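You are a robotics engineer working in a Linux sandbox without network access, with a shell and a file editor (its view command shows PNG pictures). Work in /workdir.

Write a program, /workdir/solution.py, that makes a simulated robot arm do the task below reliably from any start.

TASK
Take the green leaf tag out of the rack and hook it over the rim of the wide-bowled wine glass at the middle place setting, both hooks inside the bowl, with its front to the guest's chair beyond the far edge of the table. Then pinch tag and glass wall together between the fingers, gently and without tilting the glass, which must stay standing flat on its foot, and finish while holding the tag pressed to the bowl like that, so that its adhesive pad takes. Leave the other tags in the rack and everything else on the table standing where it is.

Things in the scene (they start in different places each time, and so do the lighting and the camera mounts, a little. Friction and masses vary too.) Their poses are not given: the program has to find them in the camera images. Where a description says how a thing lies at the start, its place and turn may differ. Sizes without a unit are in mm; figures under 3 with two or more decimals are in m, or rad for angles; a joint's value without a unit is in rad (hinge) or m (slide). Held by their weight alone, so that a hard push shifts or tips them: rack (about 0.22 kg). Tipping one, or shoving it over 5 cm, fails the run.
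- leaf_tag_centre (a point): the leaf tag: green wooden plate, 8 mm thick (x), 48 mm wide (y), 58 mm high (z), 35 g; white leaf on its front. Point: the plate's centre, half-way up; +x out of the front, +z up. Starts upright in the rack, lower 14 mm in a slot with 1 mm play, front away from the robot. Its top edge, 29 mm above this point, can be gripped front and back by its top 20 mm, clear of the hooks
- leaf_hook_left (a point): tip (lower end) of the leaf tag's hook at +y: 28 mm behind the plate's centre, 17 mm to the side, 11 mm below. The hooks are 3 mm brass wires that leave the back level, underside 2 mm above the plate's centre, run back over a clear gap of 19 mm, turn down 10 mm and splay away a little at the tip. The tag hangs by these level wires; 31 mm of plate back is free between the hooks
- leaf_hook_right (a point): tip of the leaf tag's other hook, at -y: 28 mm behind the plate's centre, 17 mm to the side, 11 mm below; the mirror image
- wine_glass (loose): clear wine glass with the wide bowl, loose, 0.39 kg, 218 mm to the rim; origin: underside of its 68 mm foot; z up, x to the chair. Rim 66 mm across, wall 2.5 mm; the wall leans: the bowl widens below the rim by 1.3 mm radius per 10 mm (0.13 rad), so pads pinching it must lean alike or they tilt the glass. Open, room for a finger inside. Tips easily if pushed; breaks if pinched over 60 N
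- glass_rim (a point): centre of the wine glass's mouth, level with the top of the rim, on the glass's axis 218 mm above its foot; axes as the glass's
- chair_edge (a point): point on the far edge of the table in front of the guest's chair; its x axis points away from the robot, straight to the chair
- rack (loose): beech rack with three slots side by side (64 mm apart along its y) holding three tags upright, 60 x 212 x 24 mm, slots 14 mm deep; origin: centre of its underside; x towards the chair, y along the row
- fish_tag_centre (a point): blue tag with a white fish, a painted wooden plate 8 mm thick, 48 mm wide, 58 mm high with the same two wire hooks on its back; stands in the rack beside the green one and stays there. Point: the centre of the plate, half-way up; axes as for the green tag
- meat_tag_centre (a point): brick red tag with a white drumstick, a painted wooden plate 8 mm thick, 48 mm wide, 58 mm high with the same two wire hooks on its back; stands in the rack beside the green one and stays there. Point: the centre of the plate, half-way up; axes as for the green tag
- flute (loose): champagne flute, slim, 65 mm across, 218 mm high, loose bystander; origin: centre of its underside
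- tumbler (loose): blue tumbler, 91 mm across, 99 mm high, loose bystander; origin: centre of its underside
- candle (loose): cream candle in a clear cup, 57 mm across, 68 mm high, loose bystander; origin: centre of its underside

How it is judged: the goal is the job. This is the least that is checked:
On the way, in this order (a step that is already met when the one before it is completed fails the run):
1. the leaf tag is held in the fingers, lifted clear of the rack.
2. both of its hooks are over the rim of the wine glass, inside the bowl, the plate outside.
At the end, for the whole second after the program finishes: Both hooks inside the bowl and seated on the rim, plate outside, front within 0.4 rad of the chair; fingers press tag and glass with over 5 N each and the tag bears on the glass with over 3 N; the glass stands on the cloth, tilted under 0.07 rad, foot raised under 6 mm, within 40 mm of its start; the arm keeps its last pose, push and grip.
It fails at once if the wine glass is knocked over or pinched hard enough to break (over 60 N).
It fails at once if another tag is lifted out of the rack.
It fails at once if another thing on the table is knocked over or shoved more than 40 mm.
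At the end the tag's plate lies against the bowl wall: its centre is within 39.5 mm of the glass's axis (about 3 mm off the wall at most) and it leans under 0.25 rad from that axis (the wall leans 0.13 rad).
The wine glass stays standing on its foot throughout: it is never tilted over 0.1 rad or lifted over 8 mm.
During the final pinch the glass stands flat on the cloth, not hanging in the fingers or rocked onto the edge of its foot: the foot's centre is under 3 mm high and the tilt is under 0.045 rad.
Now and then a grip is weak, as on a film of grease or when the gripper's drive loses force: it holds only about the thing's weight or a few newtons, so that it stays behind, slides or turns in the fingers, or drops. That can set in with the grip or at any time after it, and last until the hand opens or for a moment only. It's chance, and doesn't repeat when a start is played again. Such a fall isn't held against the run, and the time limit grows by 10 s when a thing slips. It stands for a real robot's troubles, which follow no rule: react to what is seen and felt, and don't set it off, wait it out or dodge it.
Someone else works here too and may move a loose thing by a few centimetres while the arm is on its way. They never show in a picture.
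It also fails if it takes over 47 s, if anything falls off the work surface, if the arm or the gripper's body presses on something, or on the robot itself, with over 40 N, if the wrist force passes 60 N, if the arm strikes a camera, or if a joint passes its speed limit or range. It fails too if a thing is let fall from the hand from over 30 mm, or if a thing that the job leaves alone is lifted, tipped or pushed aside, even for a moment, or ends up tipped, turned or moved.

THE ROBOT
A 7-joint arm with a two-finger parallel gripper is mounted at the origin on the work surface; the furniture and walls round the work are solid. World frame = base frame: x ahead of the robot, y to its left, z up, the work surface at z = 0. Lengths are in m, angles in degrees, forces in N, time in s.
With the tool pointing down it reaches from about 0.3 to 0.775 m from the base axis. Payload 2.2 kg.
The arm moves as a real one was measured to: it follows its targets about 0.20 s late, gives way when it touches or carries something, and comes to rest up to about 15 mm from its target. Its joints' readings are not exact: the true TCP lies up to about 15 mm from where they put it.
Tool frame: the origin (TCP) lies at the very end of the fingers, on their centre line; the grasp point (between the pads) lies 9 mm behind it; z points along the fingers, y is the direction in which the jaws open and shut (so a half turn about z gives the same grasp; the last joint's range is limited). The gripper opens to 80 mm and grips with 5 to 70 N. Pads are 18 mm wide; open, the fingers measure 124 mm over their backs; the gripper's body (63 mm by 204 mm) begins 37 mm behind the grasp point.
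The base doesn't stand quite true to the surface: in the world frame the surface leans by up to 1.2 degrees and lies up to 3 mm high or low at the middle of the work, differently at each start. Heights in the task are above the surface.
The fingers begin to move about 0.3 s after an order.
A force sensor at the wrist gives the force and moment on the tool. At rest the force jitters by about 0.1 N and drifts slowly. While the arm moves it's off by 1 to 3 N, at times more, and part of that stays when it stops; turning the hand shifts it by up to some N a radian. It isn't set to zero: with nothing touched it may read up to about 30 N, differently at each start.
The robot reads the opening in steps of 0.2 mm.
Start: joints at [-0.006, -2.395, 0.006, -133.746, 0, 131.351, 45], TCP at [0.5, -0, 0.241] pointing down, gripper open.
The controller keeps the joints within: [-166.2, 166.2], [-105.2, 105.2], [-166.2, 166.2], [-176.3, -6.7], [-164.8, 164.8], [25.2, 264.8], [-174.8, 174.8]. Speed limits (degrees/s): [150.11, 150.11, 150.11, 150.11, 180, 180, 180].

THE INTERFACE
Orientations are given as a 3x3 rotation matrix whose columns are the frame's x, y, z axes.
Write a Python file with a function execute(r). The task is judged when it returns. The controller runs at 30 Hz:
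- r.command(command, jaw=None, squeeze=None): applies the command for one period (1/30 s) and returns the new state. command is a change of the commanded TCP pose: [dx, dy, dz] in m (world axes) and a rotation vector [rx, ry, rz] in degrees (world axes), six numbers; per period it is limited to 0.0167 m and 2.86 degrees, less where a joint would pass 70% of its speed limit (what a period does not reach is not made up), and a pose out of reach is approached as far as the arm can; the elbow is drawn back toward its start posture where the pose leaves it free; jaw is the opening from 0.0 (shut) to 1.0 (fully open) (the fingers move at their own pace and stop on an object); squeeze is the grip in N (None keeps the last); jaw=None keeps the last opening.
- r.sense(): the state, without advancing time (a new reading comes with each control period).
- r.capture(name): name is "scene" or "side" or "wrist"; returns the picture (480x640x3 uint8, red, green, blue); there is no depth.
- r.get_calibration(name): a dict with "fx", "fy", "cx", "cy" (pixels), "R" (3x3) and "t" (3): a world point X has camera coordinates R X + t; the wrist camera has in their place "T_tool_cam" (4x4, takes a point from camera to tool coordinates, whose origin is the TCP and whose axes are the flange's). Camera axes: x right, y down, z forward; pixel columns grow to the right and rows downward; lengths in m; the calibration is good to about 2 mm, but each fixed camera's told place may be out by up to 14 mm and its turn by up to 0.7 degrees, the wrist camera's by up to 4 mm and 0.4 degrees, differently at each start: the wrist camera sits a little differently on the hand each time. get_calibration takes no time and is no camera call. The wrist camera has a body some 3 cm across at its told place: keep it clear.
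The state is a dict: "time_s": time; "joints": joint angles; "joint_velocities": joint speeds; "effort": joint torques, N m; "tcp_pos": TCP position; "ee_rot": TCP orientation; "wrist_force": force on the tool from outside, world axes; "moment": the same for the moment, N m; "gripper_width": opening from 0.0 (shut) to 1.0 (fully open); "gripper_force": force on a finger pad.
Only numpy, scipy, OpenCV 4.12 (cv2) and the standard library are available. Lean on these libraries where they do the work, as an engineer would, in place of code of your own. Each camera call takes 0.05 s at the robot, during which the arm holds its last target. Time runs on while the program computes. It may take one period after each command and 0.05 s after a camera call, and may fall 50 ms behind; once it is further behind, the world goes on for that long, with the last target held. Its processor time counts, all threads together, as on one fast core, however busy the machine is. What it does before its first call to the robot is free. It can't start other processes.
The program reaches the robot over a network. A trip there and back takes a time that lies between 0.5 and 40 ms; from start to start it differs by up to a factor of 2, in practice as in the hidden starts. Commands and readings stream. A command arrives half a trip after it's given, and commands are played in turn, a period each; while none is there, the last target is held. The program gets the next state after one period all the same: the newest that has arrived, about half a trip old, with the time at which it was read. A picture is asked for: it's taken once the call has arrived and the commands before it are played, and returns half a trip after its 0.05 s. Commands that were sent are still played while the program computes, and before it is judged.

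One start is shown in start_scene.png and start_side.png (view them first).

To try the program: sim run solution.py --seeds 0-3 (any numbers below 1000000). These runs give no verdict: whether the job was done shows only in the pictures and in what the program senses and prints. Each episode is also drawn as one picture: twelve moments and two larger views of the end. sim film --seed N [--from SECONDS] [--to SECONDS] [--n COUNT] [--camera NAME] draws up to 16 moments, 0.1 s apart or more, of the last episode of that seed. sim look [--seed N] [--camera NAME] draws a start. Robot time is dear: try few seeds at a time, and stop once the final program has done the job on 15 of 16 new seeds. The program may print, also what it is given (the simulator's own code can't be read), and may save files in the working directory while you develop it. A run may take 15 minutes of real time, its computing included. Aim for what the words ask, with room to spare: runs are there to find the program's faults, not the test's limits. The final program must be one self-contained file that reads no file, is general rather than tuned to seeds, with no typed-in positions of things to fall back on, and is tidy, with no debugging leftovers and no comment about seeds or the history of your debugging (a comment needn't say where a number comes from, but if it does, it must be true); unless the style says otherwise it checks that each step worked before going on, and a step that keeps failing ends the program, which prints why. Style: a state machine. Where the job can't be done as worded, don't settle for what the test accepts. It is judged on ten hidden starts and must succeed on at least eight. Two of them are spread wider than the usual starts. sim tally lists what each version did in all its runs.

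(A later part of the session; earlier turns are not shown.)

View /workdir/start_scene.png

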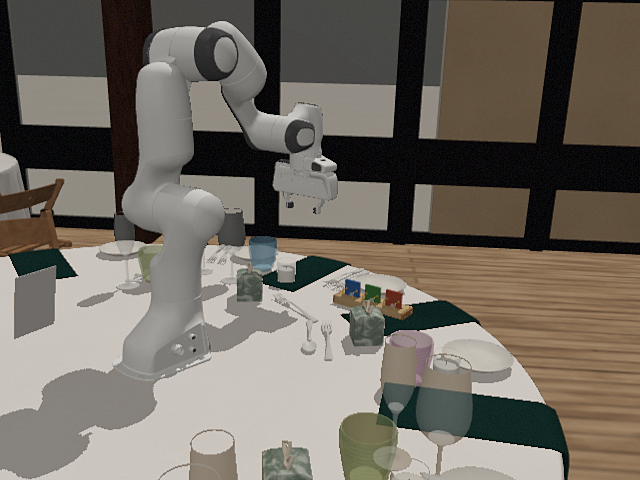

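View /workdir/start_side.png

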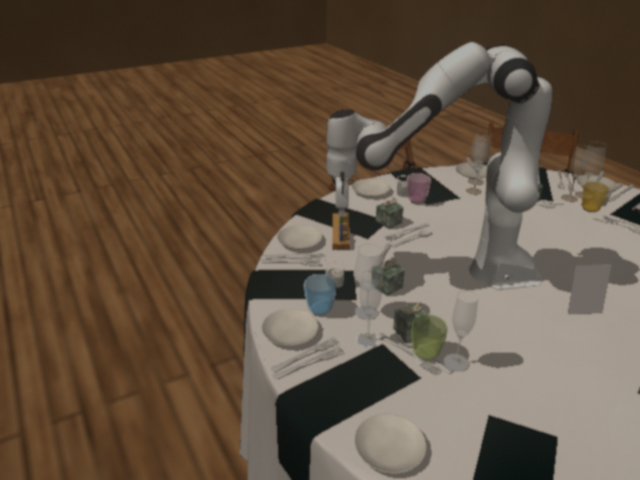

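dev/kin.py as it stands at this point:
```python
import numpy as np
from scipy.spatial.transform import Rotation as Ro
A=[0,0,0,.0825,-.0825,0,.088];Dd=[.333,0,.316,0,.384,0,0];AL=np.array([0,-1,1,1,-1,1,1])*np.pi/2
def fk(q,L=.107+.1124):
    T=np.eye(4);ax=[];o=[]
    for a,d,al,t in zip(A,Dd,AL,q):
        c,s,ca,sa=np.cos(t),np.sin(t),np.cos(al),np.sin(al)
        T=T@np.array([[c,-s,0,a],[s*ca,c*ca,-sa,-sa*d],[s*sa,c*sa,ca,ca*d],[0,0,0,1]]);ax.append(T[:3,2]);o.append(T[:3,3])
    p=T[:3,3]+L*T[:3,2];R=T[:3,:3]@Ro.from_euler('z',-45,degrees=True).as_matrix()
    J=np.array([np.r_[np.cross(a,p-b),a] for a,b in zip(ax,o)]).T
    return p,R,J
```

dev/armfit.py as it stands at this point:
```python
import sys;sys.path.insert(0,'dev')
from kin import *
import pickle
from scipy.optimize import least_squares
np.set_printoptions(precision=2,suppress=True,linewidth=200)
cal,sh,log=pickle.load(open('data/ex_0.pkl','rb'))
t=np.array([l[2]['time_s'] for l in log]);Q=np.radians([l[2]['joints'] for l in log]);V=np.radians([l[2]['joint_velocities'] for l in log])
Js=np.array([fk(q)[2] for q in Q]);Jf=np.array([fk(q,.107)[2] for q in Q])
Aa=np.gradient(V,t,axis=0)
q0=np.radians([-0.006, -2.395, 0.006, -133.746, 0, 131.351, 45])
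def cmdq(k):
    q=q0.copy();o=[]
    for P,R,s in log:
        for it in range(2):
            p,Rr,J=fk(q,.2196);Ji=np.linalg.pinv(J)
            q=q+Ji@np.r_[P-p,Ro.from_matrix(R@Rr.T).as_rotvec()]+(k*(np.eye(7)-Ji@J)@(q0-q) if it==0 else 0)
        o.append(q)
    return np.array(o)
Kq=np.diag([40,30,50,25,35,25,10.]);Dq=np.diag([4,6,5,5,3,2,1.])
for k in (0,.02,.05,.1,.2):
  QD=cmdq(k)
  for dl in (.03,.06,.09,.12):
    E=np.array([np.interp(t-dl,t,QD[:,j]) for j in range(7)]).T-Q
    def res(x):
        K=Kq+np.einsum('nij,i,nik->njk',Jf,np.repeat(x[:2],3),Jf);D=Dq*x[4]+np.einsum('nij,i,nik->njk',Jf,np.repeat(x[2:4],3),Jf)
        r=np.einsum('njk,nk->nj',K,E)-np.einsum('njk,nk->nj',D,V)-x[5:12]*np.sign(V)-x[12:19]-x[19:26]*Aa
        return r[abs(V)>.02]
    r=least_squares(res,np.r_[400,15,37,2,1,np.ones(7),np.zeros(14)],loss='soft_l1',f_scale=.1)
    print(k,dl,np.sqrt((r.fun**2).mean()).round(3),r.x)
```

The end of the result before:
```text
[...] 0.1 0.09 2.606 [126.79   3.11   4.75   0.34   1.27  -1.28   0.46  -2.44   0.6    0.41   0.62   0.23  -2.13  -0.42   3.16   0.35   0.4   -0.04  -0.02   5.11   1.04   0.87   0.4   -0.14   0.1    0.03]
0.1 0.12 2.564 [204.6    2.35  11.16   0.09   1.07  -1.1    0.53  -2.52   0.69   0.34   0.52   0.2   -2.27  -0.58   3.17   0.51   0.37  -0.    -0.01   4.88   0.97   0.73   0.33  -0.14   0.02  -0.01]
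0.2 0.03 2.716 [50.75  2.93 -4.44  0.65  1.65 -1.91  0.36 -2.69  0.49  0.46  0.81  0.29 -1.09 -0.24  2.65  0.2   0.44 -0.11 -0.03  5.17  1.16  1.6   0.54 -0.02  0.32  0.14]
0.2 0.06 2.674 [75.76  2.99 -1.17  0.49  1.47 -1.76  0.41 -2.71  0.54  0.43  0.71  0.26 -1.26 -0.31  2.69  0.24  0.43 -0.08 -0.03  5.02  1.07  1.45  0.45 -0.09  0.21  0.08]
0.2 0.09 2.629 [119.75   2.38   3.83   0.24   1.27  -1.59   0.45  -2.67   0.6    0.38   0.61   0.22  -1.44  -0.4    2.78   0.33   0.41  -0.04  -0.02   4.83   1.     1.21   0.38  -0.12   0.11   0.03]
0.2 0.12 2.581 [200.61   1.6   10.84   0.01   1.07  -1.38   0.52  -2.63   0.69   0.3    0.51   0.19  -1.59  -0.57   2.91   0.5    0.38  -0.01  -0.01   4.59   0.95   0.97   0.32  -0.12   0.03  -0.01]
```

```bash
cd /workdir; cat > dev/armfit.py <<'E'
import sys;sys.path.insert(0,'dev')
from kin import *
import pickle
from scipy.optimize import least_squares
from scipy.spatial.transform import Slerp
np.set_printoptions(precision=2,suppress=True,linewidth=200)
cal,sh,log=pickle.load(open('data/ex_0.pkl','rb'))
t=np.array([l[2]['time_s'] for l in log]);Q=np.radians([l[2]['joints'] for l in log]);V=np.radians([l[2]['joint_velocities'] for l in log])
Js=np.array([fk(q)[2] for q in Q]);Jf=np.array([fk(q,.107)[2] for q in Q])
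Aa=np.gradient(V,t,axis=0);Nn=np.array([np.linalg.svd(J)[2][-1] for J in Js])
PC=np.array([l[0] for l in log]);RC=Slerp(t,Ro.from_matrix([l[1] for l in log]))
Kq=np.diag([40,30,50,25,35,25,10.]);Dq=np.diag([4,6,5,5,3,2,1.])
for dl in (.0,.03,.06,.09,.12):
    td=np.clip(t-dl,t[0],t[-1]);P=np.array([np.interp(td,t,PC[:,j]) for j in range(3)]).T;R=RC(td).as_matrix()
    E=[]
    for q0,p1,R1 in zip(Q,P,R):
        q=q0.copy()
        for it in range(3):
            p,Rr,J=fk(q,.2196);q=q+np.linalg.pinv(J)@np.r_[p1-p,Ro.from_matrix(R1@Rr.T).as_rotvec()]
        E.append(q-q0)
    E=np.array(E);m=abs(V)>.012
    for JJ,nm in((Jf,'fl'),(Js,'tcp')):
      def res(x):
        K=Kq+np.einsum('nij,i,nik->njk',JJ,np.repeat(x[:2],3),JJ);D=Dq*x[4]+np.einsum('nij,i,nik->njk',JJ,np.repeat(x[2:4],3),JJ)
        r=(np.einsum('njk,nk->nj',K,E)-np.einsum('njk,nk->nj',D,V)-x[5:12]*np.sign(V)-x[12:19]-x[19:26]*Aa)*m
        n=(Nn@Kq)*m;r=r-n*((r*n).sum(1)/((n*n).sum(1)+1))[:,None]
        return np.r_[r[m],x[12:19]*.5]
      r=least_squares(res,np.r_[400,15,37,2,1,np.ones(7),np.zeros(14)],loss='soft_l1',f_scale=.1)
      print(nm,dl,np.sqrt((r.fun**2).mean()).round(3),r.x)
E
python3 dev/armfit.py
```

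```text
fl 0.0 0.22 [25.57  1.47 -8.41  0.7   1.77  1.44  0.36  1.62  0.49  0.71  0.83  0.27  0.01 -0.16  0.11  0.16  0.13 -0.15  0.    1.11  1.17  1.45  0.57  0.35  0.44  0.2 ]
tcp 0.0 0.221 [16.57  1.91 -9.88  0.8   1.75  1.38  0.31  1.57  0.5   0.95  0.86  0.29  0.22 -0.13 -0.15  0.16  0.16 -0.17  0.01  1.07  1.1   1.3   0.53  0.19  0.44  0.2 ]
fl 0.03 0.19 [47.33  2.02 -4.92  0.66  1.61  1.34  0.41  1.47  0.53  0.71  0.76  0.24 -0.02 -0.21  0.17  0.19  0.13 -0.11 -0.    1.03  1.14  1.38  0.52  0.27  0.32  0.14]
tcp 0.03 0.192 [33.67  3.14 -7.14  0.87  1.6   1.26  0.35  1.46  0.52  0.96  0.79  0.27  0.18 -0.18 -0.1   0.19  0.16 -0.12  0.    0.99  1.06  1.19  0.46  0.14  0.32  0.15]
fl 0.06 0.157 [77.92  2.57 -0.85  0.59  1.44  1.2   0.46  1.27  0.57  0.7   0.68  0.22 -0.07 -0.29  0.25  0.24  0.13 -0.07 -0.    0.95  1.08  1.33  0.46  0.19  0.21  0.09]
tcp 0.06 0.163 [55.86  4.78 -4.18  0.93  1.44  1.1   0.39  1.29  0.53  0.97  0.73  0.27  0.14 -0.24 -0.03  0.24  0.15 -0.07 -0.    0.91  0.98  1.09  0.39  0.07  0.21  0.1 ]
fl 0.09 0.124 [133.15   2.75   5.37   0.46   1.25   1.     0.52   0.95   0.63   0.68   0.6    0.2   -0.15  -0.41   0.38   0.35   0.12  -0.03  -0.01   0.94   1.06   1.34   0.41   0.15   0.1    0.04]
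tcp 0.09 0.135 [83.15  5.71 -1.08  0.83  1.25  0.9   0.41  1.07  0.55  0.95  0.67  0.25  0.09 -0.31  0.05  0.32  0.14 -0.04 -0.01  0.8   0.88  1.    0.3   0.02  0.1   0.04]
fl 0.12 0.111 [179.62   2.36   7.8    0.28   1.02   0.82   0.6    0.65   0.71   0.63   0.53   0.17  -0.19  -0.52   0.47   0.44   0.11  -0.01  -0.01   0.79   0.89   1.22   0.27   0.09   0.03  -0.01]
tcp 0.12 0.119 [96.15  4.54 -0.41  0.49  1.02  0.74  0.45  0.85  0.58  0.87  0.6   0.22  0.01 -0.35  0.16  0.36  0.13 -0.02 -0.01  0.59  0.71  0.83  0.16 -0.06  0.03 -0.01]
```

```bash
cd /workdir; cat > dev/rim0.py <<'E'
import cv2,numpy as np,pickle,time
np.set_printoptions(precision=4,suppress=True,linewidth=200)
rows=[];maps=[]
for k in (0,1):
  cal,sh,_=pickle.load(open(f'data/ex_{k}.pkl','rb'));c=cal['wrist'];T=c['T_tool_cam'].copy();T[:3,3]+=[[.0017,-.002,.002],[.001,.002,.0015]][k]
  K=np.array([[c['fx'],0,c['cx']],[0,c['fy'],c['cy']],[0,0,1]])
  for i in (1,2,3,4,5):
    s=sh[i]['s'];R=s['ee_rot']@T[:3,:3];o=s['tcp_pos']+s['ee_rot']@T[:3,3]
    H=K@R.T@np.array([[0,.001,.3-o[0]],[.001,0,-.05-o[1]],[0,0,.218-o[2]]])
    G=np.sqrt(sh[i]['wrist'].astype('f4').mean(2)+10)
    W=cv2.warpPerspective(cv2.GaussianBlur(G,(0,0),.8),H,(400,350),flags=cv2.WARP_INVERSE_MAP|cv2.INTER_LINEAR,borderMode=cv2.BORDER_REPLICATE)
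    gx=cv2.Sobel(W,-1,1,0)/8;gy=cv2.Sobel(W,-1,0,1)/8;m=gx*gx+gy*gy+.06**2
    a=(gx*gx-gy*gy)/m;b=2*gx*gy/m;y,x=np.mgrid[-42:43,-42:43].astype('f4');r=np.hypot(x,y);th=np.arctan2(y,x)
    S=[];rs=np.arange(27,38,1.)
    for r0 in rs:
      w=np.exp(-.5*((r-r0)/1.0)**2);w/=w.sum();S.append(cv2.filter2D(a,-1,w*np.cos(2*th))+cv2.filter2D(b,-1,w*np.sin(2*th)))
    S=np.array(S);j,v,u=np.unravel_index(S.argmax(),S.shape);M=S.max(0);maps.append(np.clip(M*400,0,255).astype('u1'));M2=M.copy();cv2.circle(M2,(int(u),int(v)),15,0,-1)
    print(k,i,rs[j],.3+v*.001,-.05+u*.001,M.max(),M2.max())
    th=np.linspace(0,2*np.pi,900);rr=np.linspace(26,40,140)[:,None]
    P=np.stack([u+rr*np.cos(th),v+rr*np.sin(th),np.ones((140,900))],-1)@H.T;uv=(P[...,:2]/P[...,2:]).astype('f4')
    rows.append(cv2.remap(sh[i]['wrist'][:,:,::-1],uv,None,cv2.INTER_CUBIC))
cv2.imwrite('a.png',np.hstack([np.vstack(rows[:5]),np.vstack(rows[5:])]))
E
python3 dev/rim0.py
```

View /workdir/a.png

```text
0 1 29.0 0.487 0.182 0.73423934 0.6290896
0 2 31.0 0.483 0.23600000000000004 0.8382784 0.77980185
0 3 32.0 0.473 0.22100000000000003 0.80721486 0.73640347
0 4 27.0 0.5760000000000001 0.21100000000000002 0.77724594 0.73877937
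0 5 31.0 0.404 0.16599999999999998 0.5812601 0.57532895
1 1 27.0 0.503 0.139 0.73584527 0.62953603
1 2 31.0 0.494 0.22300000000000003 0.8557203 0.7563765
1 3 30.0 0.481 0.21400000000000002 0.79227996 0.7143023
1 4 37.0 0.5660000000000001 0.203 0.80202943 0.6646203
1 5 34.0 0.508 0.105 0.7456 0.58406806
```

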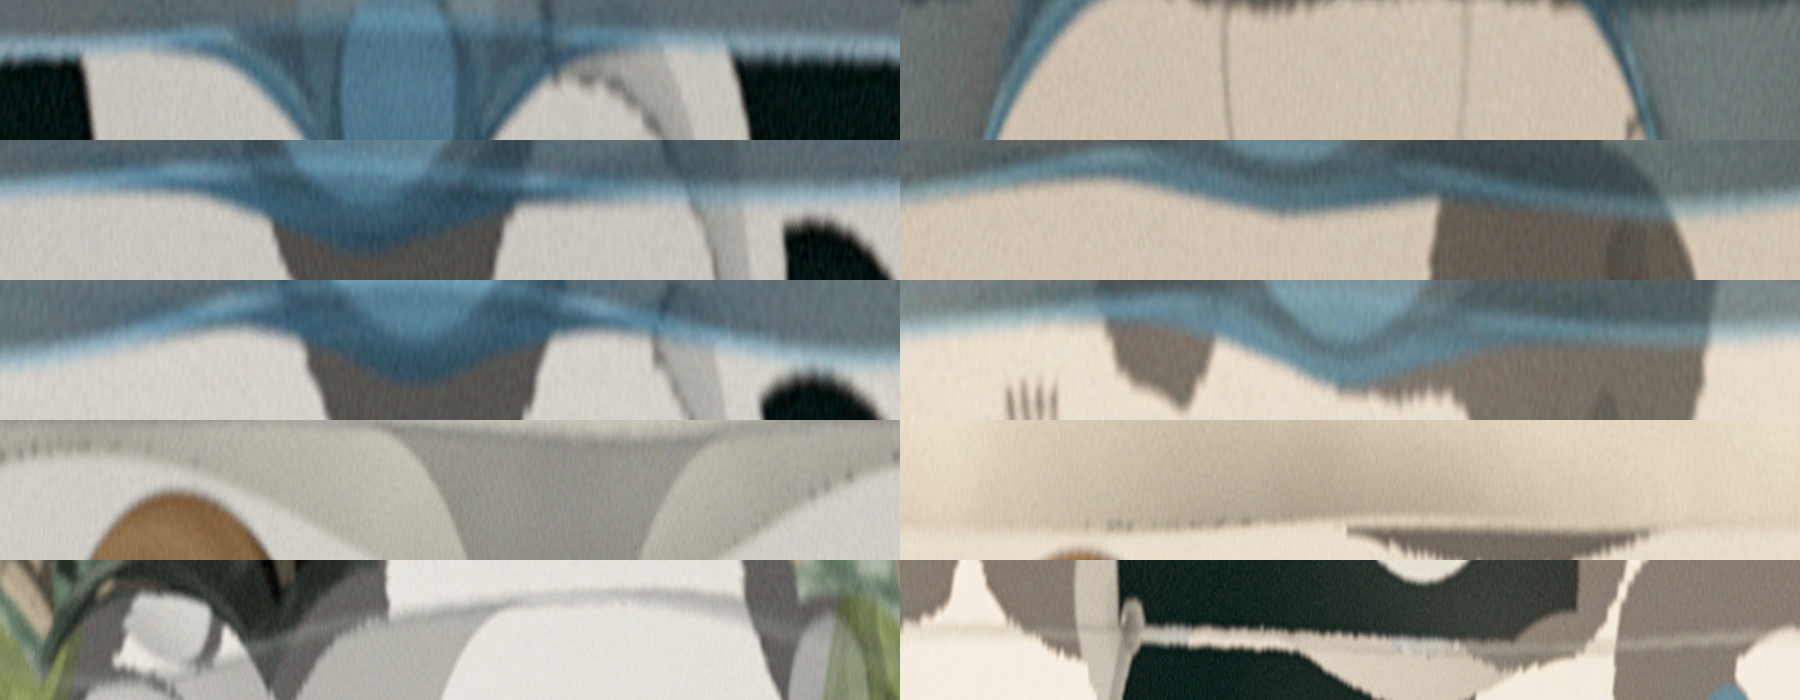

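```bash
cd /workdir; sed -e 's/S=np.array(S);j,v,u/S=np.array(S);Z=np.zeros((350,400),"f4");cv2.circle(Z,[(175+50,403-300),(110+50,505-300)][k],22,1,-1);S=S*Z;j,v,u/' dev/rim0.py > dev/rim1.py; python3 dev/rim1.py
```

View /workdir/a.png

```text
0 1 32.0 0.40599999999999997 0.16099999999999998 0.54314137 0.40641916
0 2 34.0 0.408 0.15999999999999998 0.6763742 0.2294744
0 3 32.0 0.414 0.16099999999999998 0.71910495 0.20343539
0 4 33.0 0.408 0.16599999999999998 0.73877937 0.23757878
0 5 31.0 0.404 0.16599999999999998 0.5812601 0.394471
1 1 32.0 0.504 0.09499999999999999 0.3927227 0.1988289
1 2 33.0 0.507 0.09599999999999999 0.7563765 0.54814816
1 3 32.0 0.51 0.09799999999999999 0.7143023 0.3312844
1 4 34.0 0.509 0.09999999999999999 0.5598926 0.31944805
1 5 34.0 0.508 0.105 0.7456 0.45319414
```

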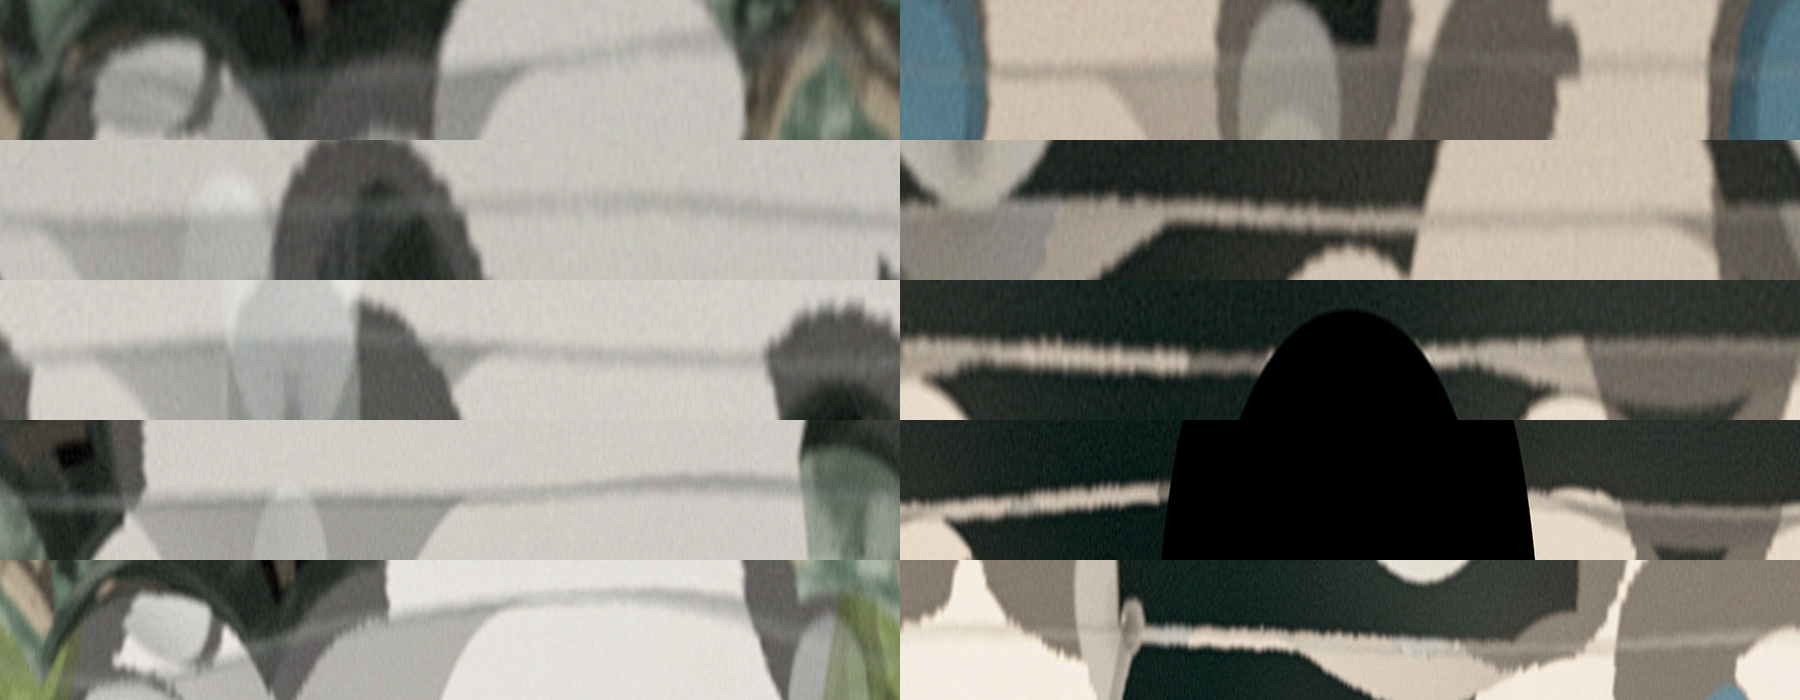

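```bash
cd /workdir; cat > dev/servo.py <<'E'
import numpy as np, pickle, os
from scipy.spatial.transform import Rotation as Ro
DT=1/30
A=[0,0,0,.0825,-.0825,0,.088];Dd=[.333,0,.316,0,.384,0,0];AL=np.array([0,-1,1,1,-1,1,1])*np.pi/2
def jac(q,tcp):
    T=np.eye(4);ax=[];o=[]
    for a,d,al,t in zip(A,Dd,AL,np.radians(q)):
        c,s,ca,sa=np.cos(t),np.sin(t),np.cos(al),np.sin(al)
        T=T@np.array([[c,-s,0,a],[s*ca,c*ca,-sa,-sa*d],[s*sa,c*sa,ca,ca*d],[0,0,0,1]]);ax.append(T[:3,2]);o.append(T[:3,3])
    ax=np.array(ax);return np.vstack([np.cross(ax,tcp-np.array(o)).T,ax.T])
rv=lambda R:Ro.from_matrix(R).as_rotvec()
rm=lambda v:Ro.from_rotvec(v).as_matrix()
class Arm:
    DB=np.radians([.6,.45,.6,.7,.8,.9,.7]);e0=np.radians(.15);ki=2.5;v0=np.radians(1.);log=[]
    def __init__(s,r):
        s.r=r;s.s=r.sense();s.p=s.s['tcp_pos'].copy();s.R=s.s['ee_rot'].copy();s.cp=s.p.copy();s.cR=s.R.copy()
        s.h=[(s.p,s.R)]*3;s.lp=s.p.copy();s.lR=s.R.copy();s.trim=np.zeros(7);s.push=np.zeros(7)
    def step(s,p,R,**k):
        J=jac(s.s['joints'],s.s['tcp_pos']);Ji=np.linalg.pinv(J)
        s.h.append((p,R));dp,dR=s.h.pop(0)
        s.lp=s.lp+.25*(dp-s.lp);s.lR=rm(.25*rv(dR@s.lR.T))@s.lR
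        err=Ji@np.r_[s.lp-s.s['tcp_pos'],rv(s.lR@s.s['ee_rot'].T)]
        vel=Ji@np.r_[p-s.p,rv(R@s.R.T)]/DT
        s.push+=np.clip(np.clip(vel/s.v0+err/s.e0,-1,1)-s.push,-.5,.5)
        s.trim+=s.ki*DT*np.clip(err,-.005,.005)*(abs(vel).max()<.15)
        o=J@(s.DB*s.push+s.trim)
        d=np.r_[p+o[:3]-s.cp,rv(rm(o[3:])@R@s.cR.T)]
        d/=max(1,np.linalg.norm(d[:3])/.0165,np.linalg.norm(d[3:])/.049)
        s.cp=s.cp+d[:3];s.cR=rm(d[3:])@s.cR;s.p,s.R=p,R
        s.s=s.r.command(np.r_[d[:3],np.degrees(d[3:])],**k);s.log.append((s.cp,s.cR,s.s,p,R))
    def move(s,p,R,T,hold=24,**k):
        p=np.array(p,float);p0,R0=s.p,s.R;w=rv(R@R0.T);n=int(T*30);dev=0
        for i in range(1,n+1):
            u=i/n;u=u*u*(3-2*u);s.step(p0+u*(p-p0),rm(u*w)@R0,**k)
            e=s.s['tcp_pos']-p0;a=(p-p0)/np.linalg.norm(p-p0);dev=max(dev,np.linalg.norm(e-a*(e@a)))
        o=[]
        for i in range(1,hold+1):
            s.step(p,R)
            if i%8==0:o.append((s.s['tcp_pos']-p)*1e3)
        print(round(s.s['time_s'],1),'dev %.1f'%(dev*1e3),*o,np.degrees(rv(s.s['ee_rot']@R.T)))
def execute(r):
    np.set_printoptions(precision=1,suppress=True)
    a=Arm(r);shots=[]
    def shot():
        shots.append({'s':r.sense(),'wrist':r.capture('wrist')})
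    D=np.diag([1.,-1,-1]);Z=rm([0,0,-np.pi/2])@D;L=rm([0,-.13,0])@Z
    shot()
    a.move([.52,.1,.4],D,1.2);shot()
    a.move([.445,.165,.33],L,2.,jaw=.12);shot()
    a.move([.445,.165,.285],L,.6);shot()
    a.move([.445,.165,.245],L,1.,jaw=.4);shot()
    for db,e0,ki in((1,.15,2.5),(.6,.15,3),(1.2,.3,2)):
        a.DB=Arm.DB*db;a.e0=np.radians(e0);a.ki=ki;print(db,e0,ki)
        for d in([.002,0,0],[0,.002,0],[0,0,.02],[-.001,-.001,-.002]):
            a.move(np.array([.445,.165,.245])+d,L,.3 if abs(d[2])<.01 and d[0]>=0 else .7)
    a.DB=Arm.DB;a.e0=Arm.e0;a.ki=Arm.ki;shot()
    a.move([.445,.165,.29],L,.6,hold=8)
    a.move([.53,-.0,.29],Z,1.,hold=8)
    a.move([.54,-.02,.13],Z,1.);shot()
    a.move([.47,-.02,.10],Z,.8);shot()
    pickle.dump(({'wrist':r.get_calibration('wrist')},shots,a.log),open('/workdir/data/sv.pkl','wb'))
E
sim run dev/servo.py --seeds 0; python3 -c "
import cv2,numpy as np,pickle
cal,sh,log=pickle.load(open(f'data/sv.pkl','rb'))
im=[sh[i]['wrist'][:,:,::-1] for i in (1,2,3,4,6,7)]
cv2.imwrite('a.png',np.vstack([np.hstack(im[i*3:i*3+3]) for i in range(2)]))
"
```

View /workdir/a.png

```text
seed 0: ran (31.05 s)
  peaks (forces smoothed over 0.04 s; joint_speed as a share of its limit): {'wrist_N': 2.08, 'joint_speed': 0.41}
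  printed:
    2.1 dev 7.9 [ -1.8 -10.6  -2. ] [-3.1  5.6 -5. ] [ 0.  -5.5 -2.9] [-0.   0.2 -0.6]
    4.9 dev 9.3 [ 2.3  1.  -3. ] [ 2.2 -0.2 -2.3] [ 2.   0.1 -2. ] [-0.1  0.7  0.1]
    6.4 dev 11.1 [-1.1  4.2 -2.4] [ 4.2 -5.   3.1] [-6.1  6.8 -3.7] [-0.2  0.4  1. ]
    8.3 dev 9.1 [0.8 1.9 2.5] [-1.1 -1.8 -3.3] [1.4 7.2 3.7] [ 0.2 -0.5  0.7]
    1 0.15 2.5
    9.5 dev 8.9 [-1.2  5.7  2.2] [ 1.  -6.  -2.8] [ 1.2 10.4  4.7] [ 0.2 -0.7  1.1]
    10.6 dev 7.3 [-0.9  8.8  2.2] [-1.3 -5.7 -2.9] [2.7 4.5 4.2] [ 0.1 -0.7  0.4]
    12.1 dev 9.0 [-0.9 -5.7 -2.7] [2.7 3.7 4.3] [-4.6 -1.7 -4. ] [-0.5  0.7  0.1]
    13.6 dev 8.3 [1.3 3.8 2.4] [-2.3 -0.5 -1.9] [ 3.4 -2.6  1.3] [ 0.3 -0.4 -0.4]
    0.6 0.15 3
    14.7 dev 7.6 [ 0.1 -4.6 -0.6] [-2.7  2.8 -0.7] [-0.8 -3.  -0.8] [ 0.1  0.1 -0.3]
    15.8 dev 3.0 [ 0.3 -1.1  0. ] [-0.2 -0.2 -0.2] [-0.5  0.8 -0.2] [ 0.   0.1 -0.1]
    17.3 dev 4.1 [-0.7 -0.5 -4.7] [-0.  -0.3 -0.4] [ 0.1 -0.3  0.4] [-0.1 -0.1 -0.5]
    18.8 dev 4.2 [-3.8 -1.2 -3.8] [-0.8  0.1 -2. ] [-0.3  0.4 -1. ] [0.  0.1 0. ]
    1.2 0.3 2
    19.9 dev 0.9 [-0.1  0.6  1. ] [-1.   0.   0.4] [-0.7  0.1  0.8] [ 0.1 -0.1  0. ]
    21.0 dev 0.9 [ 1.  -2.   0.4] [-0.   0.7  0.4] [ 0.9 -1.7  0.4] [ 0.1 -0.  -0. ]
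    22.5 dev 8.3 [-3.2  5.2 -4.4] [ 3.5 -8.   0.9] [-3.1  7.6  0. ] [-0.2 -0.1  1.1]
    24.0 dev 10.4 [4.8 0.  4.5] [-5.4  1.9 -3.5] [ 6.9 -3.6  5.1] [ 0.4 -0.9 -0.7]
    24.9 dev 10.8 [-1.8  4.6  1. ] [-0.4 -0.1  0.6]
    26.2 dev 13.3 [-4.5  0.6 -0.8] [-0.3 -0.2  0.2]
    28.0 dev 11.9 [0.8 2.6 0.4] [1.  3.8 0.7] [-0.5 -6.3 -0.2] [ 0.1  0.2 -0.7]
    29.7 dev 14.4 [ 3.1 -6.2 -3.3] [ 2.8  5.2 -0.7] [ 1.6  0.3 -0.4] [ 0.1 -0.   0.1]
seed 0 drawn, picture: /workdir/pics/film_3_0.png
1 run
```

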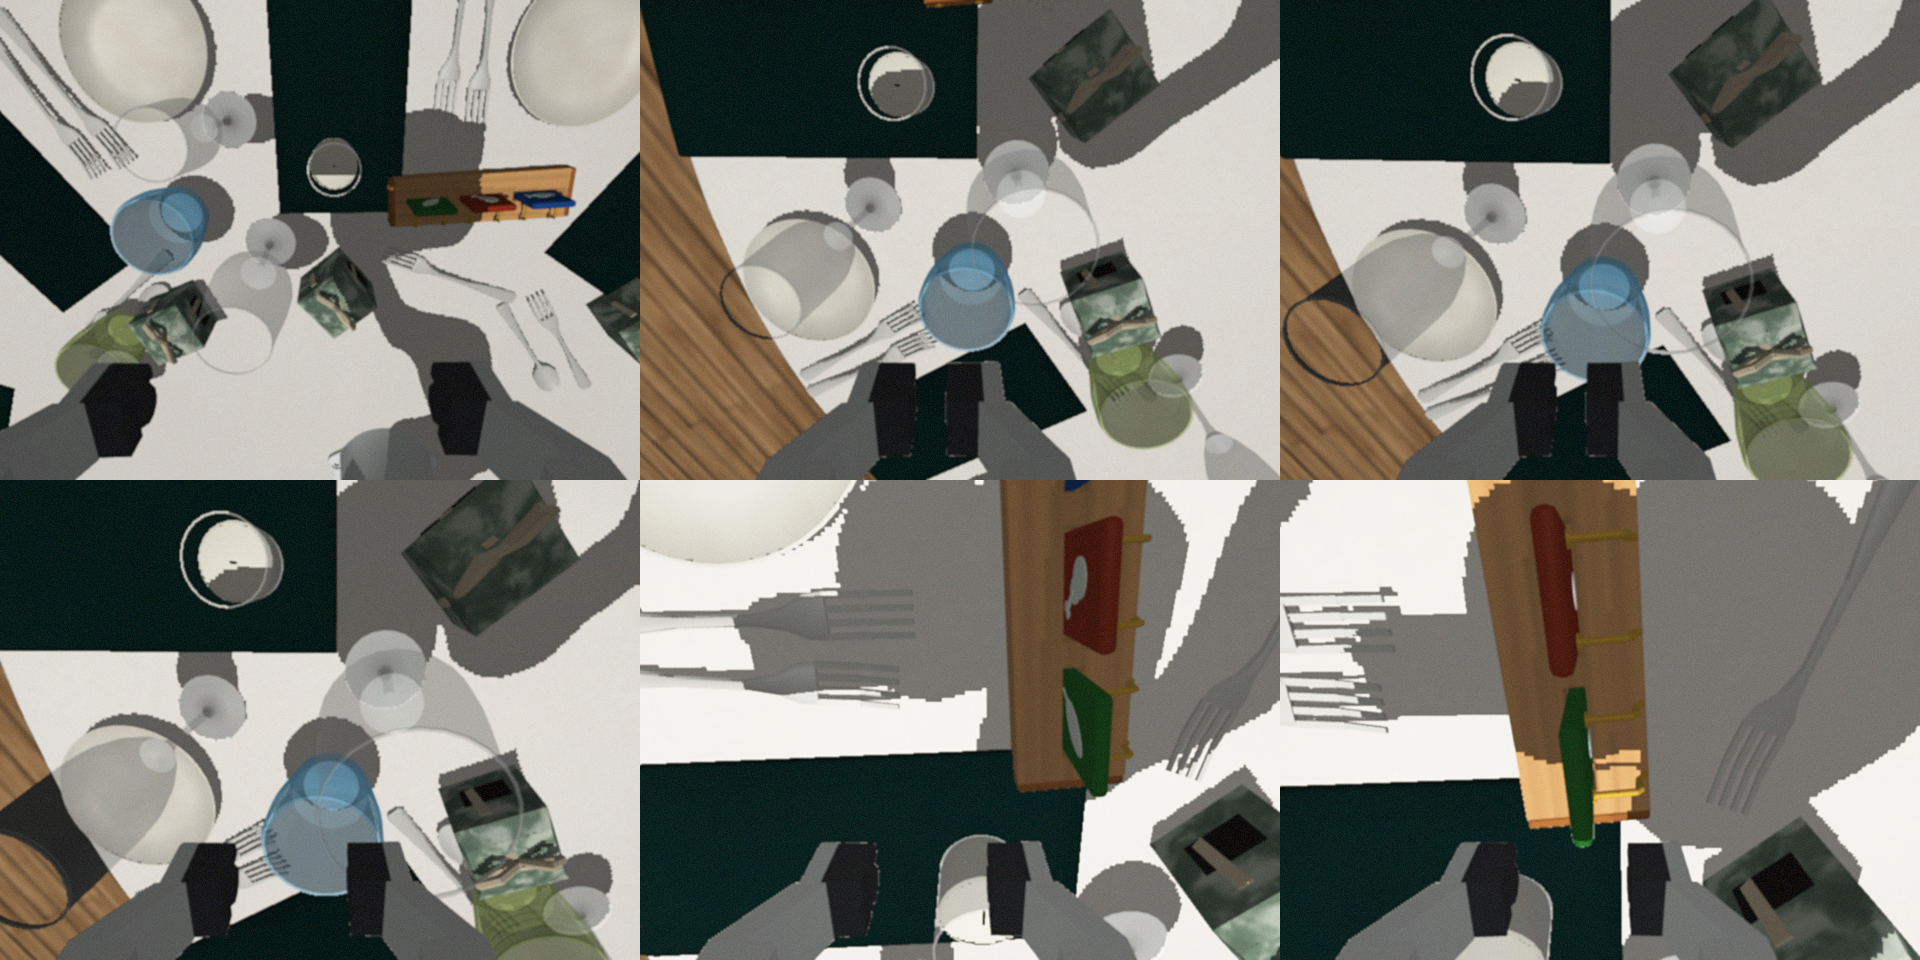

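```bash
cd /workdir; cat > dev/dyn.py <<'E'
import numpy as np
from kin import *
MS=[4.97,.647,3.229,3.588,1.226,1.667,1.55];CM=np.array([[.004,.002,-.048],[-.003,-.029,.003],[.0275,.039,-.0665],[-.053,.104,.027],[-.012,.041,-.038],[.06,-.014,-.0105],[.005,-.002,.10]])
IN=np.array([[.7,.7,.009],[.008,.028,.026],[.037,.036,.011],[.026,.02,.028],[.036,.029,.009],[.002,.004,.005],[.016,.014,.007]])
def mass(q):
    T=np.eye(4);ax=[];o=[];M=np.zeros((7,7));g=np.zeros(7)
    for i,(a,d,al,t) in enumerate(zip(A,Dd,AL,q)):
        c,s,ca,sa=np.cos(t),np.sin(t),np.cos(al),np.sin(al)
        T=T@np.array([[c,-s,0,a],[s*ca,c*ca,-sa,-sa*d],[s*sa,c*sa,ca,ca*d],[0,0,0,1]]);ax.append(T[:3,2]);o.append(T[:3,3])
        p=T[:3,3]+T[:3,:3]@CM[i];Jv=np.zeros((3,7));Jw=np.zeros((3,7));Jw[:,:i+1]=np.array(ax).T;Jv[:,:i+1]=np.cross(ax,p-np.array(o)).T
        M+=MS[i]*Jv.T@Jv+Jw.T@T[:3,:3]@np.diag(IN[i])@T[:3,:3].T@Jw;g+=MS[i]*9.81*Jv[2]
    return M,g
E
cat > dev/fit2.py <<'E'
import sys;sys.path.insert(0,'dev')
from dyn import *
import pickle
np.set_printoptions(precision=2,suppress=True,linewidth=200)
def prep(f):
    log=pickle.load(open(f,'rb'))[2]
    t=np.array([l[2]['time_s'] for l in log]);Q=np.radians([l[2]['joints'] for l in log]);V=np.radians([l[2]['joint_velocities'] for l in log])
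    QD=[]
    for l,q0 in zip(log,Q):
        q=q0.copy()
        for it in range(3):
            p,Rr,J=fk(q,.2196);q=q+np.linalg.pinv(J)@np.r_[l[0]-p,Ro.from_matrix(l[1]@Rr.T).as_rotvec()]
        QD.append(q)
    return dict(t=t,Q=Q,V=V,QD=np.array(QD),M=np.array([mass(q)[0] for q in Q]),J=np.array([fk(q,.107)[2] for q in Q]),Jt=np.array([fk(q)[2] for q in Q]),N=np.array([np.linalg.svd(fk(q)[2])[2][-1] for q in Q]))
def stepdyn(q,v,qd,K,D,M,F,b,dt):
    Am=M+dt*D+dt*dt*K;rhs=np.einsum('...jk,...k->...j',M,v)+dt*(np.einsum('...jk,...k->...j',K,qd-q)+b)
    v=v.copy();eps=F*dt/.002
    for it in range(3):
        for j in range(7):
            r=rhs[...,j]-(Am[...,j,:]*v).sum(-1)+Am[...,j,j]*v[...,j];a=Am[...,j,j];f=F[...,j]*dt
            v[...,j]=np.where(abs(r)>f+a*.002,(r-np.sign(r)*f)/a,r/(a+eps[...,j]))
    return q+dt*v,v
def unpack(X,J,M):
    E=np.exp(X);I=np.eye(7);Jp=J[:3].T@J[:3];Jr=J[3:].T@J[3:]
    K=E[:,0:7,None]*I+E[:,28,None,None]*Jp+E[:,29,None,None]*Jr;D=E[:,7:14,None]*I+E[:,30,None,None]*Jp+E[:,31,None,None]*Jr
    return K,D,M+E[:,21:28,None]*I,E[:,14:21]
def sim(X,d):
    t=d['t'];B=len(X);q=np.tile(d['Q'][0],(B,1));v=np.zeros((B,7));out=[];dl=X[:,32]*.1
    tt=np.sort(np.r_[t,t[1:]-DT]);QQ=d['QD'][np.searchsorted(t,tt+1e-6,'right')-1]
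    for i in range(1,len(t)):
        K,D,M,F=unpack(X,d['J'][i],d['M'][i]);n=max(1,round((t[i]-t[i-1])*60));dt=(t[i]-t[i-1])/n;N=d['N'][i]
        for k in range(n):
            td=t[i-1]+(k+1)*dt-dl;qd=np.stack([np.interp(td,t,d['QD'][:,j]) for j in range(7)],1)
            qd=qd+np.outer((d['Q'][i]-qd)@N+8*((d['Q'][i]-q)@N),N)
            q,v=stepdyn(q,v,qd,K,D,M,F,X[:,33:40],dt)
        out.append((q-d['Q'][i])@d['Jt'][i].T*[1e3,1e3,1e3,150,150,150])
    return np.stack(out,1).reshape(B,-1)
DT=1/30
if __name__=='__main__':
  ds=[prep('data/ex_0.pkl'),prep('data/sv.pkl')]
  x0=np.r_[np.log([40,30,50,25,35,25,10, 4,6,5,5,3,2,1, .5,.5,.5,.6,.6,.5,.2]+[.1]*7+[300,5,15,.5]),.9,np.zeros(7)];x=x0.copy();lam=1
  f=lambda X:np.hstack([sim(X,d) for d in ds]+[(X-x0)*3])
  for it in range(14):
    R=f(np.vstack([x,x+.02*np.eye(40)]));r=R[0];w=(1+r*r)**-.25;J=((R[1:]-r)/.02*w).T
    H=J.T@J;c=np.array([x-np.linalg.solve(H+l*np.eye(40),J.T@(r*w)) for l in (1,10,100,1e3,1e4,1e5)]);cs=np.sqrt(1+f(c)**2).sum(1);x=c[cs.argmin()]
    print(it,np.sqrt((r[:-40].reshape(-1,6)**2).mean(0)))
  E=np.exp(x);print(E[:7],E[7:14],E[14:21],E[21:28],E[28:32],x[32:],sep='\n');np.save('data/model.npy',x)
E
time python3 dev/fit2.py
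```

```text
0 [1.79 3.02 4.45 0.57 1.08 1.53]
1 [0.62 0.63 1.18 0.25 0.45 0.59]
2 [0.48 0.4  0.37 0.2  0.26 0.21]
3 [0.47 0.36 0.32 0.2  0.24 0.17]
4 [0.47 0.36 0.32 0.2  0.23 0.16]
5 [0.47 0.36 0.32 0.2  0.23 0.16]
6 [0.47 0.36 0.32 0.2  0.23 0.16]
7 [0.47 0.36 0.32 0.2  0.23 0.16]
8 [0.47 0.36 0.32 0.2  0.23 0.16]
9 [0.47 0.36 0.32 0.2  0.23 0.16]
10 [0.47 0.36 0.32 0.2  0.23 0.16]
11 [0.47 0.36 0.32 0.2  0.23 0.16]
12 [0.47 0.36 0.32 0.2  0.23 0.16]
13 [0.47 0.36 0.32 0.2  0.23 0.16]
[26.71 32.13 45.15 30.42 43.94 28.81  8.55]
[4.55 7.47 5.2  6.72 3.56 2.86 1.09]
[0.59 0.97 0.72 0.92 1.11 0.67 0.38]
[0.21 0.09 0.12 0.04 0.1  0.08 0.03]
[410.58  16.01  30.88   1.8 ]
[ 1.04 -0.15  1.01 -0.2  -0.88 -0.11 -0.18  0.05]

real	0m24.557s
user	0m24.805s
sys	0m0.090s
```

```bash
cd /workdir; cat > dev/tune.py <<'E'
import sys;sys.path.insert(0,'dev')
from fit2 import *
X=np.load('data/model.npy')[None]
# linearised batch simulation about fixed postures
def posture(p,R):
    q=np.radians([0,-2.4,0,-133.7,0,131.3,135])
    for i in range(30):
        a,b,J=fk(q);q=q+.5*np.linalg.pinv(J)@np.r_[p-a,Ro.from_matrix(R@b.T).as_rotvec()]
    return q
Z=Ro.from_rotvec([0,0,-np.pi/2]).as_matrix()@np.diag([1.,-1,-1]);L=Ro.from_rotvec([0,-.13,0]).as_matrix()@Z
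QS=[posture(np.array(p),R) for p,R in(([.45,.17,.23],L),([.56,.1,.23],L),([.48,-.15,.07],Z))]
Kq=np.diag([27,32,45,30,44,29,8.5]);Dq=np.diag([4.5,7.5,5.2,6.7,3.6,2.9,1.1]);F0=np.array([.6,.95,.7,.9,1.1,.67,.38])
def run(P,q0,rng,verbose=False):
    B=len(P);c,e0,ki,v0,cd,al,dec,cm=P.T[:,:,None]
    Jt=fk(q0)[2];Ji=np.linalg.pinv(Jt);Jf=fk(q0,.107)[2]
    K,D,M,F=unpack(np.repeat(X+np.r_[rng.normal(0,.08,32),np.zeros(8)],B,0),Jf,mass(q0)[0])
    Ki=np.linalg.inv(Kq+Jf.T@np.diag([410]*3+[16]*3)@Jf);Dm=Dq+Jf.T@np.diag([31]*3+[1.8]*3)@Jf
    q=np.zeros((B,7));v=q.copy();trim=q.copy();push=q.copy();lag=q.copy();ref=np.zeros(7);H=[q]*8;RH=[ref]*4;meas=q;out=[];b=X[0,33:40]+rng.normal(0,.05,7)
    segs=[([.05,.08,-.06],36,15),([0,0,0],1,10),([.003,-.004,-.03],24,15),([.001,.001,-.02],24,15),([-.0015,-.001,0],6,15),([.003,0,-.023],27,15),([0,.002,.001],6,15),([0,0,.03],20,15)]
    cost=np.zeros(B)
    for si,(d,n,h) in enumerate(segs):
        r0=ref;dq=Ji@np.r_[np.array(d)*[rng.choice([-1,1]),rng.choice([-1,1]),1],0,0,0];E=[]
        for i in range(1,n+h+1):
            u=min(i/n,1);new=r0+dq*u*u*(3-2*u);vel=(new-ref)/DT;ref=new;RH=RH[1:]+[ref]
            lag=lag+al*(RH[0]-lag);err=(lag-meas)@(Ji@Jt).T
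            drive=vel/v0+err/e0
            push=np.clip(push*dec+drive,-1,1)
            trim=trim+ki*DT*np.clip(err,-.004,.004)*(abs(vel).max()<.15)
            qd=(ref+(c*F0*push+cd*(Dm@vel))@Ki.T+trim)@(Ji@Jt).T;H=H[1:]+[qd];meas=q
            for k in range(2):
                z=H[-4] if k else .5*(H[-4]+H[-5]);z=z+(q-z)@(np.eye(7)-Ji@Jt)*.0
                q,v=stepdyn(q,v,z,K,D,M,F,b,DT/2)
            e=(q-ref)@Jt.T*[1e3,1e3,1e3,60,60,60];E.append(e)
        E=np.array(E);fin=np.linalg.norm(E[-5:],axis=2).mean(0);lat=np.linalg.norm(E[:,:,:2],axis=2).max(0)
        cost+=fin*(.5 if si==0 else 1)+(.4*lat if si in(3,5,7) else 0)
        if verbose:print(si,E[-1,0,:3],'lat',lat[0].round(1))
    return cost
rng=np.random.default_rng(0)
mu=np.log([.8,.01,2,.02,.5,.4,.8,1]);sd=np.ones(8)*.7
for it in range(10):
    Z_=mu+sd*rng.normal(size=(300,8));Z_[:,6]=np.minimum(Z_[:,6],0);Z_[:,5]=np.minimum(Z_[:,5],0);P=np.exp(Z_)
    cs=sum(run(P,q,rng) for q in QS+QS)/6;e=Z_[np.argsort(cs)[:30]];mu=e.mean(0);sd=e.std(0)+.03
    np.set_printoptions(precision=4);print(it,np.sort(cs)[15],np.exp(mu))
np.set_printoptions(precision=2)
for q in QS:run(np.exp(mu)[None],q,rng,True)
E
time python3 dev/tune.py
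```

```text
0 13.793515987241458 [0.9896 0.0076 1.4581 0.0205 0.56   0.2639 0.5727 1.0461]
1 9.943777173317512 [1.0007 0.0056 1.483  0.022  0.6353 0.2494 0.4677 1.0331]
2 9.797379178858895 [0.9971 0.0037 1.327  0.0236 0.5663 0.2406 0.4165 0.9913]
3 8.158065754534798 [1.0012 0.0031 1.5131 0.0187 0.6188 0.2492 0.3847 0.995 ]
4 8.336699855482658 [1.0555 0.0027 1.5795 0.0148 0.5837 0.2352 0.4253 0.9009]
5 7.510006518646335 [1.0007 0.0023 1.4568 0.0142 0.5329 0.2443 0.3913 0.926 ]
6 6.906451067824318 [1.0411 0.0021 1.5084 0.0131 0.5693 0.2362 0.4037 0.998 ]
7 7.665882808652534 [1.0426 0.0021 1.4855 0.0135 0.5512 0.2414 0.3175 1.0658]
8 6.575393682862636 [1.035  0.002  1.6064 0.0127 0.5066 0.2418 0.3029 1.1543]
9 7.807952260000036 [1.0353 0.0019 1.6821 0.0116 0.578  0.233  0.2901 1.0818]
0 [-1.11  1.04 -1.33] lat 17.5
1 [ 0.3   0.17 -0.23] lat 1.5
2 [0.02 0.18 1.1 ] lat 2.2
3 [-0.06  0.08  0.85] lat 1.0
4 [-0.07 -0.29 -0.28] lat 1.5
5 [ 0.03 -0.14  0.92] lat 1.5
6 [-0.2   0.87  0.09] lat 1.3
7 [-0.11  0.32 -1.24] lat 0.9
0 [-0.32  2.36 -0.35] lat 14.0
1 [ 0.12 -0.22 -0.16] lat 2.1
2 [ 0.2  -0.24  1.23] lat 1.6
3 [0.35 0.08 1.58] lat 0.6
4 [-0.07 -0.17 -0.06] lat 1.4
5 [0.33 0.07 1.53] lat 0.5
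6 [ 0.18 -0.13 -0.05] lat 1.7
7 [-0.53 -0.07 -1.92] lat 0.9
0 [-1.53 -1.59 -1.54] lat 20.2
1 [-0.72 -1.15 -0.51] lat 2.2
2 [ 0.21 -0.25  0.15] lat 2.0
3 [ 0.01 -0.15 -0.2 ] lat 0.4
4 [-0.01 -0.66  0.26] lat 1.6
5 [-0.07 -0.1  -0.37] lat 1.6
6 [ 0.3  -0.66  0.1 ] lat 1.9
7 [-0.31  0.23 -0.11] lat 1.4

real	0m18.435s
user	0m18.671s
sys	0m0.147s
```

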